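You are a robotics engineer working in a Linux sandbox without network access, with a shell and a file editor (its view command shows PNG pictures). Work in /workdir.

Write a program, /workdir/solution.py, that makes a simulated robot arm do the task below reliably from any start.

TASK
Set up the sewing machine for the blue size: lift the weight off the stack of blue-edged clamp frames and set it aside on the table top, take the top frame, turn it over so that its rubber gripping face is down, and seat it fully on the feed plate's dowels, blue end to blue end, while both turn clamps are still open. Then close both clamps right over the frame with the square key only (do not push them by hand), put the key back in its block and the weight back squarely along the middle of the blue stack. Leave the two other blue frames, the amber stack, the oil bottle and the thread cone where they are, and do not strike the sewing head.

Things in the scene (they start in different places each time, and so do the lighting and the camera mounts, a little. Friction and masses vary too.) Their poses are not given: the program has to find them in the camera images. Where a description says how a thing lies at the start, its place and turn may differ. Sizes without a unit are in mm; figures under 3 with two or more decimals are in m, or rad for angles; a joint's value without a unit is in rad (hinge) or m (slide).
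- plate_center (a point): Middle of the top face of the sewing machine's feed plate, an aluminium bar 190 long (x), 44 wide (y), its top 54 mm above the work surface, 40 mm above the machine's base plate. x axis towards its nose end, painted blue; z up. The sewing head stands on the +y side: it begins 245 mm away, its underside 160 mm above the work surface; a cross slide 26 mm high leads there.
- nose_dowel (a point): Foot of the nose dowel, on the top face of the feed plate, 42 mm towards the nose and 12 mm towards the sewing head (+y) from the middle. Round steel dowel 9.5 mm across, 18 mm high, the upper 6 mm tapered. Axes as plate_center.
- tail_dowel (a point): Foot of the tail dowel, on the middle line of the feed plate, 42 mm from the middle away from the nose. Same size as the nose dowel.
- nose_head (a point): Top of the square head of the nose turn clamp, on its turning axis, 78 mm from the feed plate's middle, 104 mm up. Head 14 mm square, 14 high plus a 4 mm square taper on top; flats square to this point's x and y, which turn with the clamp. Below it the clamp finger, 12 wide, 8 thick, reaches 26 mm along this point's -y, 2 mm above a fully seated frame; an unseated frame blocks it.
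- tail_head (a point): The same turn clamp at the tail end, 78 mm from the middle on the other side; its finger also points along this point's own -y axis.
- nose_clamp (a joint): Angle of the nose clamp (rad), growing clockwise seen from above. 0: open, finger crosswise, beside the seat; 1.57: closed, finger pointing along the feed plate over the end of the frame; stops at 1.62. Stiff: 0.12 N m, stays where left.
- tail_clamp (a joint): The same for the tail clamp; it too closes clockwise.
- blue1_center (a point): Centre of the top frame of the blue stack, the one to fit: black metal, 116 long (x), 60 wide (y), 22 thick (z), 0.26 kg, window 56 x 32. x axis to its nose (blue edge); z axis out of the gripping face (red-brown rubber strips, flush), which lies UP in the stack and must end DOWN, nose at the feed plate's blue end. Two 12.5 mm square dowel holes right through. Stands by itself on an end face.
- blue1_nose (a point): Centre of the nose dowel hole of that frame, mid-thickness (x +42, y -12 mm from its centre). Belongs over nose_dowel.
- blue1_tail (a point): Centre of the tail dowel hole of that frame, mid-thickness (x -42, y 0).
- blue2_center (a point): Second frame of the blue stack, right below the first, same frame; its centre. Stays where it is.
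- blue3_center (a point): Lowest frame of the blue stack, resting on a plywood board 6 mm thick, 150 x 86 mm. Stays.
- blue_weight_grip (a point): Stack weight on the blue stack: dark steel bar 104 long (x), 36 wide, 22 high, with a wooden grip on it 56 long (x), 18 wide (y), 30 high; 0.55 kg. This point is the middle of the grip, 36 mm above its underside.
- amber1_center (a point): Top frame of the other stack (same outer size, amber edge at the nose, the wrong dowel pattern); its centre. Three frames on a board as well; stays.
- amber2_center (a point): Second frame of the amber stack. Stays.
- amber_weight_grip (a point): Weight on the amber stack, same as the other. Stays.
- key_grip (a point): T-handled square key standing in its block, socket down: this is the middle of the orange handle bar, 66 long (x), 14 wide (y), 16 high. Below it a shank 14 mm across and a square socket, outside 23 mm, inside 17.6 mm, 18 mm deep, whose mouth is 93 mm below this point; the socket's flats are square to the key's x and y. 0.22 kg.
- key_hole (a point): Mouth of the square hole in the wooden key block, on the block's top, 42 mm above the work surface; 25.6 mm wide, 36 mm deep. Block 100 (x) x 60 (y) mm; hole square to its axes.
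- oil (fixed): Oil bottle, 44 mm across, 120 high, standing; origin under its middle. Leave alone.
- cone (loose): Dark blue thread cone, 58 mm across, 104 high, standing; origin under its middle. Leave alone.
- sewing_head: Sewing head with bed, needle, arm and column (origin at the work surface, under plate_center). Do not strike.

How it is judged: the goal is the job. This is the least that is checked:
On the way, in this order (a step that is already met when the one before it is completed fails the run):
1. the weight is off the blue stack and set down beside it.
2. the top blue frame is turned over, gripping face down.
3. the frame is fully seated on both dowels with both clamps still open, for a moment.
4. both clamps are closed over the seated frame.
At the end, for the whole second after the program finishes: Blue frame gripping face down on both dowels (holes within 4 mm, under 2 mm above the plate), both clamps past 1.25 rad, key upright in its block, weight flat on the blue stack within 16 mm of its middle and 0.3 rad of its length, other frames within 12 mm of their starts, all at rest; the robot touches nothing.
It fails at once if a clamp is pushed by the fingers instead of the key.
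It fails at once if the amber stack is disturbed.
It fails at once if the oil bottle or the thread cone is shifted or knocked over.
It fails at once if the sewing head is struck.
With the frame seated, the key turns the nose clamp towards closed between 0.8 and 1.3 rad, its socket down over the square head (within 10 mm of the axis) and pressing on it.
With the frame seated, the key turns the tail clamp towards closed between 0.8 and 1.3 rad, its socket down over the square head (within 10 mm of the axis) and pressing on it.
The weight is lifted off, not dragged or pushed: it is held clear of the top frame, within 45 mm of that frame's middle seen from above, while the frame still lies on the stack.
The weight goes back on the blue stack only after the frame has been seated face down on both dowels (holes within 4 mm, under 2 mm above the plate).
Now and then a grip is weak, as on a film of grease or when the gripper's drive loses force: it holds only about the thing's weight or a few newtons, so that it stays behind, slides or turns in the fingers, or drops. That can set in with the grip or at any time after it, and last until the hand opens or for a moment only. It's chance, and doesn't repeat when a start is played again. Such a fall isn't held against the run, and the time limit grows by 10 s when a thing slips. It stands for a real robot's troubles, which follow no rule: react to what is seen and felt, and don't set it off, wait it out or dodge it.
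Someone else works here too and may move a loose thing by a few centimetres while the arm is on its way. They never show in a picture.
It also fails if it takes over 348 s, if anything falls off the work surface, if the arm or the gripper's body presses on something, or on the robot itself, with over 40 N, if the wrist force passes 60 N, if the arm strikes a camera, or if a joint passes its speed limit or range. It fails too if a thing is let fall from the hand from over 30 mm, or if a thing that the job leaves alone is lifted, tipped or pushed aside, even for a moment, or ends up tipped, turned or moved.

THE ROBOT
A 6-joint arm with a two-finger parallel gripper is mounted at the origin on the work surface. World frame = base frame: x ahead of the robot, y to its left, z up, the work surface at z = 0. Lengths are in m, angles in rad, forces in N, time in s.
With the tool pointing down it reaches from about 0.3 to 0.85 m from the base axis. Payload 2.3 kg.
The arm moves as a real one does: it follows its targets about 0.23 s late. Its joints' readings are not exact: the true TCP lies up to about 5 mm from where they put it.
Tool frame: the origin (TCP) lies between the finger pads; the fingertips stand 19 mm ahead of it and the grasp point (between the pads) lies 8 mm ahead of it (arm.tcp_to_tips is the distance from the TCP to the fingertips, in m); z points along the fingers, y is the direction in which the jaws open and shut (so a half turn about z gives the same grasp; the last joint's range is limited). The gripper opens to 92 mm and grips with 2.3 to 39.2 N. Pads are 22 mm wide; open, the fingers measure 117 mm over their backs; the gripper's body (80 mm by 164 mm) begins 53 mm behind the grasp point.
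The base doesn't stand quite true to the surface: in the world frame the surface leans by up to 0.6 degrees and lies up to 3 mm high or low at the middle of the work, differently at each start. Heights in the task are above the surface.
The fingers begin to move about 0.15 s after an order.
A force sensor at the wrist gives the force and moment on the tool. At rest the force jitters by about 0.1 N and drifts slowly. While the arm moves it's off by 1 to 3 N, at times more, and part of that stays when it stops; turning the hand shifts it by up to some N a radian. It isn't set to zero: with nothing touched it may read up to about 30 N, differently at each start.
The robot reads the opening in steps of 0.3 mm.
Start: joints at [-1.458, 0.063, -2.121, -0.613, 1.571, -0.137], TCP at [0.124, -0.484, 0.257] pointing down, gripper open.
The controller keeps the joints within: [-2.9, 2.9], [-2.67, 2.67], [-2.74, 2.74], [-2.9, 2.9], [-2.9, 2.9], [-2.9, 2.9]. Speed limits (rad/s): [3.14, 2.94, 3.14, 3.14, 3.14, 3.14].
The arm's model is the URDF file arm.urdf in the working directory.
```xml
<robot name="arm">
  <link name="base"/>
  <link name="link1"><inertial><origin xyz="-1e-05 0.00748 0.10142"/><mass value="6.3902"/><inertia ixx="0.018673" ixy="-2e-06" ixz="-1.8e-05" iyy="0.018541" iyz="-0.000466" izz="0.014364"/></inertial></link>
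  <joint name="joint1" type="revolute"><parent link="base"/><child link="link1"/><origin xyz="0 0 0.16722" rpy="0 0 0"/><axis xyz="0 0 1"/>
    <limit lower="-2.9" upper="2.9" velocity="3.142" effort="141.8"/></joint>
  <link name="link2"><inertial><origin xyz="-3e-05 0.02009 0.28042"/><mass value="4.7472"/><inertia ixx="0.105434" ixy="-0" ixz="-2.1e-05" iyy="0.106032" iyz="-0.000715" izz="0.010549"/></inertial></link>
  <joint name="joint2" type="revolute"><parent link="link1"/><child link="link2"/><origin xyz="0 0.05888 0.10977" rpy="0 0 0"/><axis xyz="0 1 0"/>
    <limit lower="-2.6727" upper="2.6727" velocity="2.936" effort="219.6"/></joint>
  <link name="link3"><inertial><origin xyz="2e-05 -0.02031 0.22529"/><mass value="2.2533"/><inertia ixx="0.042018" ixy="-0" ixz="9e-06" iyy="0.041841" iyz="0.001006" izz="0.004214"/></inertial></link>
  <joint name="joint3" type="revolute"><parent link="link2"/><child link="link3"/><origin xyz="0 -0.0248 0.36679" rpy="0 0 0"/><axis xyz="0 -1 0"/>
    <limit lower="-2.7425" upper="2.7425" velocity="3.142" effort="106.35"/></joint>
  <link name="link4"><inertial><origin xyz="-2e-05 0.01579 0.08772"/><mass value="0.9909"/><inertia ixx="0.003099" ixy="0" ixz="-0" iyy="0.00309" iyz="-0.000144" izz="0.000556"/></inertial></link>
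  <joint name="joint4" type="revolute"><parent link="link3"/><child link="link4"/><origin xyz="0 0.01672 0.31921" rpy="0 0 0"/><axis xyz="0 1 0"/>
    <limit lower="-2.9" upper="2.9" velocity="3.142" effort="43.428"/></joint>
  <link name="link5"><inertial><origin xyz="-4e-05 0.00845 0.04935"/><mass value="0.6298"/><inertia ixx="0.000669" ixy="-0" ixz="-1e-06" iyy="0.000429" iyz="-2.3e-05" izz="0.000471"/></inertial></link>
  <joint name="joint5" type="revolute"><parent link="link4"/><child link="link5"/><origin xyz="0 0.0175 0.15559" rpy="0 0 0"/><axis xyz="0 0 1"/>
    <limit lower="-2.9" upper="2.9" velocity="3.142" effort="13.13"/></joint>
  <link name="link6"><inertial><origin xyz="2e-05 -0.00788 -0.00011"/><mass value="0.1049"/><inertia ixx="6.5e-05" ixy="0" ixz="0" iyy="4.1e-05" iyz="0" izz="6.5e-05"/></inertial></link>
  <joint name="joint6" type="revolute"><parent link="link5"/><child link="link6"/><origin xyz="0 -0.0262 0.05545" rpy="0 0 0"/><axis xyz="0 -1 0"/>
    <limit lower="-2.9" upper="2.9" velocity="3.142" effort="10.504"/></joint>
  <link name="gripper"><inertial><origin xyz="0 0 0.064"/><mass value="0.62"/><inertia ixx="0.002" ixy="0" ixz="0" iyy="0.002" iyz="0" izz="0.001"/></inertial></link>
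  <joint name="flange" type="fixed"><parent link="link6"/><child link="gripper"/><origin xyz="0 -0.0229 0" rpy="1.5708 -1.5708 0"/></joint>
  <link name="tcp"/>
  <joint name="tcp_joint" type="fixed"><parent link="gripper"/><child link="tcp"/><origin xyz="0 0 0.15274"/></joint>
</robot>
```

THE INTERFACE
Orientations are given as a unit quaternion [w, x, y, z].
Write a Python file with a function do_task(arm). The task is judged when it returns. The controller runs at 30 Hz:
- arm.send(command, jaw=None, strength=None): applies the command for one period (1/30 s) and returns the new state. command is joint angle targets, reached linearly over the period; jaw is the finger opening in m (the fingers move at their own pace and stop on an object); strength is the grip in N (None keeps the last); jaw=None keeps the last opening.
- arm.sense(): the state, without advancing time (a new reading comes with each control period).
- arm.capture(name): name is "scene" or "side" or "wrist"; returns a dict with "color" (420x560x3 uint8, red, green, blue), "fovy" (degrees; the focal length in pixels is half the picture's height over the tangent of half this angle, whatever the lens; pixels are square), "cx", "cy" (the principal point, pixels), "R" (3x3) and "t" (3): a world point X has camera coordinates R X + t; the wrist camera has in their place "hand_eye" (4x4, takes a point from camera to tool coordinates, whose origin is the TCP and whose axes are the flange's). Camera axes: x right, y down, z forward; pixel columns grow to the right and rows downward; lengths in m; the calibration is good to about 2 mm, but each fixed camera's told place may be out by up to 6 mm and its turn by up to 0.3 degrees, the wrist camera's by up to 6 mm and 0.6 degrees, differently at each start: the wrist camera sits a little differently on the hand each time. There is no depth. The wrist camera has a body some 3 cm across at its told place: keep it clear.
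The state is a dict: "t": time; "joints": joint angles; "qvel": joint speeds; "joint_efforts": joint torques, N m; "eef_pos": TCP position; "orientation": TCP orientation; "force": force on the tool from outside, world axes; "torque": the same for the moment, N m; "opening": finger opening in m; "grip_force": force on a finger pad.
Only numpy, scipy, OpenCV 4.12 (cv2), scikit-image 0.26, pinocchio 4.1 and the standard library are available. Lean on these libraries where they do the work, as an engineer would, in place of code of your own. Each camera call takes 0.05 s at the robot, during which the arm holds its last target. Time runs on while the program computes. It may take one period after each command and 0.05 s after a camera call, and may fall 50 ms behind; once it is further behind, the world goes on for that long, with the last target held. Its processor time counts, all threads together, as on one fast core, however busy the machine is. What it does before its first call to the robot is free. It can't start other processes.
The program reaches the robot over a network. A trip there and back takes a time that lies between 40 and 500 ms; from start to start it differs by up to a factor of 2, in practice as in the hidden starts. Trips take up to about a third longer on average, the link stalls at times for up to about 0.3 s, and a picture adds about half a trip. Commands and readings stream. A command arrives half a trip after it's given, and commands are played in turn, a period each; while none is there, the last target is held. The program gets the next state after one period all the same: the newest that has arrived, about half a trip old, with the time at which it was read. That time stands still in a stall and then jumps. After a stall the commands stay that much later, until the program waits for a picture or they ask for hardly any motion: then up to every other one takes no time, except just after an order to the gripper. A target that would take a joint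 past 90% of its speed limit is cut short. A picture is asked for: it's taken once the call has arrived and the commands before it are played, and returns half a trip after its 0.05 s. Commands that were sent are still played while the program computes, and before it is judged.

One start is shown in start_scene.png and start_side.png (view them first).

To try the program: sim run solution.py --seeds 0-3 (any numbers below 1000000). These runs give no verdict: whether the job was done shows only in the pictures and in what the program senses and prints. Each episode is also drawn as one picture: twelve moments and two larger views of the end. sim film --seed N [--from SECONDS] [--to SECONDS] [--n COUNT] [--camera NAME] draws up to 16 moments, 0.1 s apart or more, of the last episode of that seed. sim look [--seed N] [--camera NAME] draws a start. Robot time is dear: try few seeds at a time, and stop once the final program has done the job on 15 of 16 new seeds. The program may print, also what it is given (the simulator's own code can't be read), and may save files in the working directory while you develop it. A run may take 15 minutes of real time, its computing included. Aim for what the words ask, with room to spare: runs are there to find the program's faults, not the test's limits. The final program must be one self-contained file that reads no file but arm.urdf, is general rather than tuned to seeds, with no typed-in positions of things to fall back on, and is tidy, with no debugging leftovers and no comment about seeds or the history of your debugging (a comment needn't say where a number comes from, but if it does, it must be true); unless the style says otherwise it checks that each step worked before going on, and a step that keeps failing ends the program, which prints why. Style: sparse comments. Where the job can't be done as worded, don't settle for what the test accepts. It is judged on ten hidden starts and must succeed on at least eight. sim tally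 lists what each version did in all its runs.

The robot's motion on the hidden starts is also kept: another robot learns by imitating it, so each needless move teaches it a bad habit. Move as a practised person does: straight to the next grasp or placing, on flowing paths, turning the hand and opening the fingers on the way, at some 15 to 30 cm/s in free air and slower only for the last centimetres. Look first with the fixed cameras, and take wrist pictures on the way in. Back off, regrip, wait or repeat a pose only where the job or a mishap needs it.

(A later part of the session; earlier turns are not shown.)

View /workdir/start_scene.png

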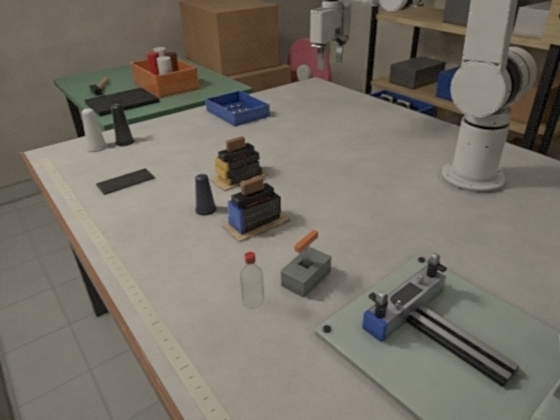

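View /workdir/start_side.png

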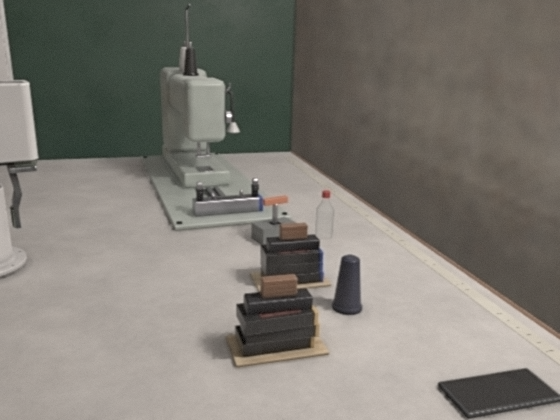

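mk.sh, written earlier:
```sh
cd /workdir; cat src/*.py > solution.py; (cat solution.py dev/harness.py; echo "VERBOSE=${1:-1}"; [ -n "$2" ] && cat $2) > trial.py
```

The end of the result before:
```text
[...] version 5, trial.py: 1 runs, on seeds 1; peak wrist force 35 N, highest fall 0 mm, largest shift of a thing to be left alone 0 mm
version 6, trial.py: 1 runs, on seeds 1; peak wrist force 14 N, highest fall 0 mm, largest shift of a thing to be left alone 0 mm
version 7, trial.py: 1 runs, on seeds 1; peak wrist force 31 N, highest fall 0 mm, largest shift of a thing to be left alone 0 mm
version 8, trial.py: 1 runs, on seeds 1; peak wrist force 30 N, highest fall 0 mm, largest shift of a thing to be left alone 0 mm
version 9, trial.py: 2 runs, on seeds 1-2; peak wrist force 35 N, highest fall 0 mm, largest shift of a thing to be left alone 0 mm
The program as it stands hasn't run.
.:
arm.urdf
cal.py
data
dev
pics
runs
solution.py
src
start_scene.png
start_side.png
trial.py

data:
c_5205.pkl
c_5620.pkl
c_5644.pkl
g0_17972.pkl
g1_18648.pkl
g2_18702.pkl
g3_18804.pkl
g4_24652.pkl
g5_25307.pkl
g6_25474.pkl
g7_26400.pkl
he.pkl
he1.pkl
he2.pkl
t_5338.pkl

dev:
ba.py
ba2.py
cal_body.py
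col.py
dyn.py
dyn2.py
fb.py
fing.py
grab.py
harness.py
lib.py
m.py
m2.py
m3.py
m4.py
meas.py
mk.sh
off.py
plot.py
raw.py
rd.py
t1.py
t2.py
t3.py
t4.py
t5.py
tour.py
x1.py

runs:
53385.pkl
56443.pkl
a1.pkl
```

```bash
cd /workdir && sed -n 296,304p src/f_job.py; cat > dev/t6.py <<'E'
from rd import *
for tag in sys.argv[1:]:
    R=load(tag);V=views(R);L=log(R)
    st=[(r[1],r[2]) for r in R if r[0]=='step'];print(st,{k:round(v['t'],1) for k,v in V.items()})
    t0=[t for n,t in st if n=='seat_frame'][0]
    k=min(k for k in V if V[k]['t']>t0);j=job(V,k);r=j.robot
    print([t.name for t in j.world.things], show(j.pose(j.frame)))
    for c,jaw,s in [x for x in L if t0-.5<x[2]['t']<V[k]['t']][::5]:
        print(round(s['t'],1),show(j.world.tool(c)),c.round(2),(r.clearances([c],.088)[0]*1000).round())
E
python dev/t6.py 53385 56443
```

```bash
cd /workdir && sh dev/mk.sh 0 && time sim run trial.py --seeds 3-6
```

```text
    def spots(self, thing, yaws, room):
        """Poses on free table in front of the arm; yaws count from the direction away from the base."""
        places = np.array([(r * np.cos(a), r * np.sin(a), 0.01) for r in (0.35, 0.39, 0.43)
                           for a in np.arange(-1.2, 0.5, 0.12)])
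        gaps = np.min([self.world.gaps(places, t) for t in self.world.things if t is not thing], 0)
        return [level(p * [1, 1, 0], heading(p) + yaw) for p in places[gaps > room] for yaw in yaws]

    def plan_standing(self):
        def can_go_on(T):
[('park_weight', 1.5583), ('stand_frame', 10.8583), ('seat_frame', 20.6417), ('take_key', 34.1583), ('close_clamp', 39.15), ('close_clamp', 47.8583), ('return_key', 57.925), ('return_weight', 63.95)] {1: 0.4, 2: 1.0, 3: 1.6, 4: 4.3, 5: 9.0, 6: 13.0, 7: 18.4, 8: 25.4, 9: 30.3, 10: 37.2, 11: 42.0, 12: 47.4, 13: 50.7, 14: 57.4, 15: 60.8, 16: 67.6, 17: 71.7, 18: 76.1, 19: 76.7, 20: 77.3}
['feed plate', 'tail clamp', 'nose clamp', 'amber stack', 'blue stack', 'board', 'frame', 'weight', 'key', 'key block', 'thread cone', 'oil bottle', 'sewing head', 'arm'] [350.  -0.  58.  90.  90.   0.]
20.1 [ 350.   -15.1   60.3 -179.6   64.8  -89.6] [-0.69  0.42 -2.33 -0.26  2.35  0.48] [31. 50. 50. 50. 50. 50. 50. 14. 50. 50. 50. 50. 50. 50. 50.]
20.3 [ 350.   -15.1   59.7 -179.6   64.8  -89.6] [-0.69  0.43 -2.33 -0.26  2.35  0.48] [30. 50. 50. 50. 50. 50. 50. 14. 50. 50. 50. 50. 50. 50. 50.]
20.5 [ 350.1  -15.1   62.3 -179.6   64.9  -89.7] [-0.69  0.42 -2.33 -0.25  2.35  0.48] [33. 50. 50. 50. 50. 50. 50. 14. 50. 50. 50. 50. 50. 50. 50.]
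20.6 [ 350.1  -15.1   62.3 -179.6   64.9  -89.7] [-0.69  0.42 -2.33 -0.25  2.35  0.48] [33. 50. 50. 50. 50. 50. 50. 14. 50. 50. 50. 50. 50. 50. 50.]
20.9 [ 349.9  -27.2   68.1 -179.6   64.9  -89.7] [-0.71  0.4  -2.3  -0.19  2.33  0.46] [38. 50. 50. 50. 48. 50. 50. 14. 50. 50. 50. 50. 50. 50. 50.]
21.0 [ 349.6  -50.7   79.5 -179.6   64.9  -89.6] [-0.75  0.39 -2.24 -0.09  2.29  0.43] [50. 50. 50. 50. 45. 50. 50. 23. 50. 50. 50. 50. 50. 50. 50.]
21.2 [ 349.9  -56.6   93.7 -178.8   64.2  -86.6] [-0.75  0.35 -2.2  -0.01  2.26  0.4 ] [66. 50. 50. 50. 45. 50. 50. 25. 50. 50. 50. 50. 50. 50. 50.]
21.4 [ 349.6  -48.6  123.7 -176.9   62.4  -77.7] [-0.69  0.28 -2.13  0.12  2.2   0.36] [101.  50.  50.  50.  50.  50.  50.  16.  50.  50.  50.  50.  50.  50.  50.]
21.5 [ 349.1  -40.8  163.6 -175.2   59.9  -65.8] [-0.62  0.21 -2.03  0.28  2.1   0.3 ] [142.  50.  50.  50.  50.  50.  50.  32.  50.  50.  50.  50.  50.  50.  50.]
21.7 [ 349.4  -33.7  196.1 -174.3   57.6  -55. ] [-0.55  0.18 -1.93  0.4   2.01  0.24] [174.  50.  50.  50.  50.  50.  50.  50.  50.  50.  50.  50.  50.  50.  50.]
21.8 [ 349.7  -26.6  223.3 -174.1   55.7  -44.6] [-0.48  0.16 -1.84  0.5   1.92  0.18] [200.  50.  50.  50.  50.  50.  50.  50.  50.  50.  50.  50.  50.  50.  50.]
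22.0 [ 349.9  -19.5  245.6 -174.4   54.   -34.7] [-0.4   0.16 -1.76  0.58  1.83  0.12] [223.  50.  50.  50.  50.  50.  50.  50.  50.  50.  50.  50.  50.  50.  50.]
22.2 [ 350.1  -12.2  263.  -174.9   52.7  -24.9] [-0.33  0.16 -1.69  0.63  1.74  0.07] [240.  50.  50.  50.  50.  50.  50.  50.  50.  50.  50.  50.  50.  50.  50.]
22.4 [ 350.2   -5.   275.5 -175.8   51.7  -15.3] [-0.26  0.16 -1.64  0.67  1.65  0.01] [253.  50.  50.  50.  50.  50.  50.  50.  50.  50.  50.  50.  50.  50.  50.]
22.5 [ 350.3    2.3  283.1 -176.8   51.1   -5.8] [-0.18  0.16 -1.62  0.69  1.56 -0.05] [261.  50.  50.  50.  50.  50.  50.  50.  50.  50.  50.  50.  50.  50.  50.]
22.7 [ 350.3    9.6  285.6 -177.9   51.     3.6] [-0.11  0.16 -1.61  0.69  1.47 -0.11] [264.  50.  50.  50.  50.  50.  50.  50.  50.  50.  50.  50.  50.  50.  50.]
22.9 [ 350.3   16.9  283.3 -179.1   51.2   12.9] [-0.04  0.16 -1.63  0.67  1.38 -0.17] [262.  50.  50.  50.  50.  50.  50.  50.  50.  50.  50.  50.  50.  50.  50.]
23.0 [350.3  24.2 275.9 179.8  51.8  22.2] [ 0.03  0.15 -1.66  0.63  1.29 -0.22] [255.  50.  50.  50.  50.  50.  50.  50.  50.  50.  50.  50.  50.  50.  50.]
23.2 [350.2  31.4 263.6 178.8  52.8  31.5] [ 0.1   0.15 -1.72  0.57  1.2  -0.28] [243.  50.  50.  50.  50.  50.  50.  50.  50.  50.  50.  50.  50.  50.  50.]
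23.4 [350.   38.7 246.4 177.9  54.2  40.8] [ 0.17  0.15 -1.79  0.49  1.11 -0.34] [225.  50.  50.  50.  50.  50.  50.  50.  50.  50.  50.  50.  50.  50.  50.]
23.5 [349.8  45.9 224.2 177.3  56.   50.2] [ 0.24  0.16 -1.88  0.39  1.01 -0.4 ] [203.  50.  50.  50.  50.  50.  50.  50.  50.  50.  50.  50.  50.  50.  50.]
23.7 [349.6  53.1 197.2 177.1  58.1  59.8] [ 0.3   0.18 -1.98  0.26  0.92 -0.46] [176.  50.  50.  50.  50.  50.  50.  50.  50.  50.  50.  50.  50.  50.  50.]
23.8 [349.1  60.2 165.3 177.3  60.6  69.6] [ 0.37  0.22 -2.09  0.1   0.82 -0.53] [145.  50.  50.  50.  50.  50.  50.  41.  50.  50.  50.  50.  50.  50.  50.]
24.0 [349.   67.3 128.6 178.3  63.3  79.9] [ 0.43  0.3  -2.2  -0.1   0.72 -0.6 ] [103.  50.  50.  50.  50.  50.  50.  33.  50.  50.  50.  50.  50.  50.  50.]
24.2 [349.4  72.7  97.5 179.6  65.4  87.8] [ 0.47  0.39 -2.27 -0.28  0.64 -0.65] [66. 50. 45. 50. 50. 50. 50. 41. 50. 50. 50. 50. 50. 50. 50.]
24.4 [ 349.8   74.5   85.6 -179.9   66.2   90.6] [ 0.48  0.43 -2.29 -0.35  0.62 -0.67] [53. 46. 48. 50. 50. 50. 50. 44. 50. 50. 50. 50. 50. 50. 50.]
24.5 [ 350.    74.3   87.4 -180.    66.    90.1] [ 0.48  0.42 -2.29 -0.34  0.62 -0.67] [55. 48. 47. 50. 50. 50. 50. 44. 50. 50. 50. 50. 50. 50. 50.]
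24.7 [ 350.    74.2   87.7 -180.    66.    90. ] [ 0.48  0.42 -2.29 -0.34  0.62 -0.67] [55. 48. 47. 50. 50. 50. 50. 44. 50. 50. 50. 50. 50. 50. 50.]
[('park_weight', 1.425), ('stand_frame', 10.9667), ('seat_frame', 21.325), ('take_key', 33.9917), ('close_clamp', 38.7167), ('close_clamp', 47.9583), ('return_key', 57.3083), ('return_weight', 63.2417)] {1: 0.3, 2: 0.9, 3: 1.4, 4: 4.3, 5: 8.9, 6: 13.0, 7: 18.6, 8: 25.6, 9: 30.6, 10: 36.7, 11: 41.6, 12: 47.5, 13: 50.3, 14: 56.8, 15: 60.2, 16: 66.3, 17: 70.3, 18: 74.7, 19: 75.2, 20: 75.8}
['feed plate', 'tail clamp', 'nose clamp', 'amber stack', 'blue stack', 'board', 'frame', 'weight', 'key', 'key block', 'thread cone', 'oil bottle', 'sewing head', 'arm'] [347.5  41.9  58.   83.1  90.    0. ]
20.8 [ 349.5   25.3   57.  -179.6   64.4  -82.7] [-0.57  0.44 -2.34 -0.27  2.35  0.48] [29. 50. 50. 50. 50. 50. 50. 14. 50. 50. 50. 50. 50. 50. 50.]
21.0 [ 349.6   25.2   59.4 -179.5   64.4  -82.6] [-0.57  0.43 -2.33 -0.26  2.35  0.48] [31. 50. 50. 50. 50. 50. 50. 14. 50. 50. 50. 50. 50. 50. 50.]
21.2 [ 349.6   25.2   59.4 -179.5   64.4  -82.6] [-0.57  0.43 -2.33 -0.26  2.35  0.48] [31. 50. 50. 50. 50. 50. 50. 14. 50. 50. 50. 50. 50. 50. 50.]
21.4 [ 349.7   24.6   59.7 -179.5   64.4  -82.6] [-0.57  0.43 -2.33 -0.26  2.34  0.48] [31. 50. 50. 50. 50. 50. 50. 14. 50. 50. 50. 50. 50. 50. 50.]
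21.6 [ 351.5    8.6   67.6 -179.5   64.4  -82.6] [-0.6   0.41 -2.29 -0.18  2.32  0.45] [39. 50. 50. 50. 46. 50. 50. 14. 50. 50. 50. 50. 50. 50. 50.]
21.8 [ 354.   -13.3   79.  -179.5   64.3  -82.4] [-0.64  0.39 -2.23 -0.09  2.29  0.42] [51. 50. 50. 50. 40. 50. 50. 26. 50. 50. 50. 50. 50. 50. 50.]
21.9 [ 354.3  -13.9   93.9 -178.3   63.3  -77.4] [-0.62  0.36 -2.19 -0.01  2.24  0.39] [68. 50. 50. 50. 40. 50. 50. 24. 50. 50. 50. 50. 50. 50. 50.]
22.1 [ 352.8   -4.9  123.3 -176.2   60.9  -66.1] [-0.55  0.29 -2.11  0.12  2.16  0.33] [103.  50.  50.  50.  50.  50.  50.  12.  50.  50.  50.  50.  50.  50.  50.]
22.3 [ 351.6    4.2  156.9 -174.8   58.1  -52.4] [-0.46  0.24 -2.01  0.26  2.04  0.26] [135.  50.  50.  50.  50.  50.  50.  24.  50.  50.  50.  50.  50.  50.  50.]
22.4 [ 351.    12.6  182.6 -174.4   55.7  -40. ] [-0.38  0.22 -1.92  0.36  1.94  0.19] [160.  50.  50.  50.  50.  50.  50.  49.  50.  50.  50.  50.  50.  50.  50.]
22.6 [ 350.2   21.2  203.2 -174.7   53.8  -28.2] [-0.29  0.2  -1.85  0.44  1.83  0.12] [180.  50.  50.  50.  50.  50.  50.  50.  50.  50.  50.  50.  50.  50.  50.]
22.8 [ 349.3   29.8  218.6 -175.4   52.3  -16.7] [-0.2   0.2  -1.79  0.49  1.72  0.05] [196.  50.  50.  50.  50.  50.  50.  50.  50.  50.  50.  50.  50.  50.  50.]
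22.9 [ 348.4   38.5  228.9 -176.5   51.3   -5.4] [-0.12  0.2  -1.76  0.52  1.62 -0.02] [206.  50.  50.  50.  50.  50.  50.  50.  50.  50.  50.  50.  50.  50.  50.]
23.1 [ 347.4   47.2  233.9 -177.7   50.9    5.8] [-0.03  0.19 -1.74  0.53  1.51 -0.09] [212.  50.  50.  50.  50.  50.  50.  50.  50.  50.  50.  50.  50.  50.  50.]
23.3 [ 346.4   55.8  233.8 -179.    51.    16.9] [ 0.06  0.19 -1.75  0.51  1.41 -0.15] [213.  50.  50.  50.  50.  50.  50.  50.  50.  50.  50.  50.  50.  50.  50.]
23.4 [345.3  64.5 228.5 179.7  51.7  27.9] [ 0.14  0.19 -1.78  0.47  1.3  -0.22] [208.  50.  50.  50.  50.  50.  50.  50.  50.  50.  50.  50.  50.  50.  50.]
23.6 [344.1  73.2 218.  178.5  52.9  38.9] [ 0.22  0.19 -1.83  0.42  1.19 -0.29] [197.  50.  50.  50.  50.  50.  50.  50.  50.  50.  50.  50.  50.  50.  50.]
23.8 [342.8  81.8 202.3 177.6  54.6  50. ] [ 0.31  0.19 -1.9   0.33  1.08 -0.36] [181.  50.  50.  50.  50.  50.  50.  50.  50.  50.  50.  50.  50.  50.  50.]
23.9 [341.6  90.4 181.5 177.   56.9  61.2] [ 0.39  0.21 -1.99  0.22  0.97 -0.43] [160.  50.  50.  50.  50.  50.  50.  47.  50.  50.  50.  50.  50.  50.  50.]
24.1 [340.1  98.9 155.6 177.1  59.6  72.6] [ 0.46  0.24 -2.09  0.08  0.86 -0.51] [135.  50.  50.  50.  50.  50.  50.  30.  50.  50.  50.  50.  50.  50.  50.]
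24.2 [338.7 107.3 124.7 178.   62.7  84.6] [ 0.53  0.3  -2.2  -0.11  0.74 -0.59] [101.  50.  43.  50.  50.  50.  50.  29.  50.  50.  50.  50.  50.  50.  50.]
24.4 [338.3 113.7  97.1 179.4  65.3  94.1] [ 0.58  0.39 -2.28 -0.29  0.65 -0.65] [66. 44. 28. 50. 50. 50. 50. 40. 50. 50. 50. 50. 50. 50. 50.]
24.6 [ 338.4  116.    86.  -179.8   66.2   97.6] [ 0.6   0.43 -2.3  -0.36  0.62 -0.67] [53. 34. 31. 50. 50. 50. 50. 44. 50. 50. 50. 50. 50. 50. 50.]
24.8 [ 338.6  115.6   87.4 -180.    66.    97. ] [ 0.6   0.42 -2.3  -0.35  0.63 -0.67] [55. 35. 31. 50. 50. 50. 50. 44. 50. 50. 50. 50. 50. 50. 50.]
24.9 [ 338.6  115.6   87.7 -180.    66.    96.9] [ 0.6   0.42 -2.3  -0.35  0.63 -0.67] [55. 35. 30. 50. 50. 50. 50. 44. 50. 50. 50. 50. 50. 50. 50.]
```

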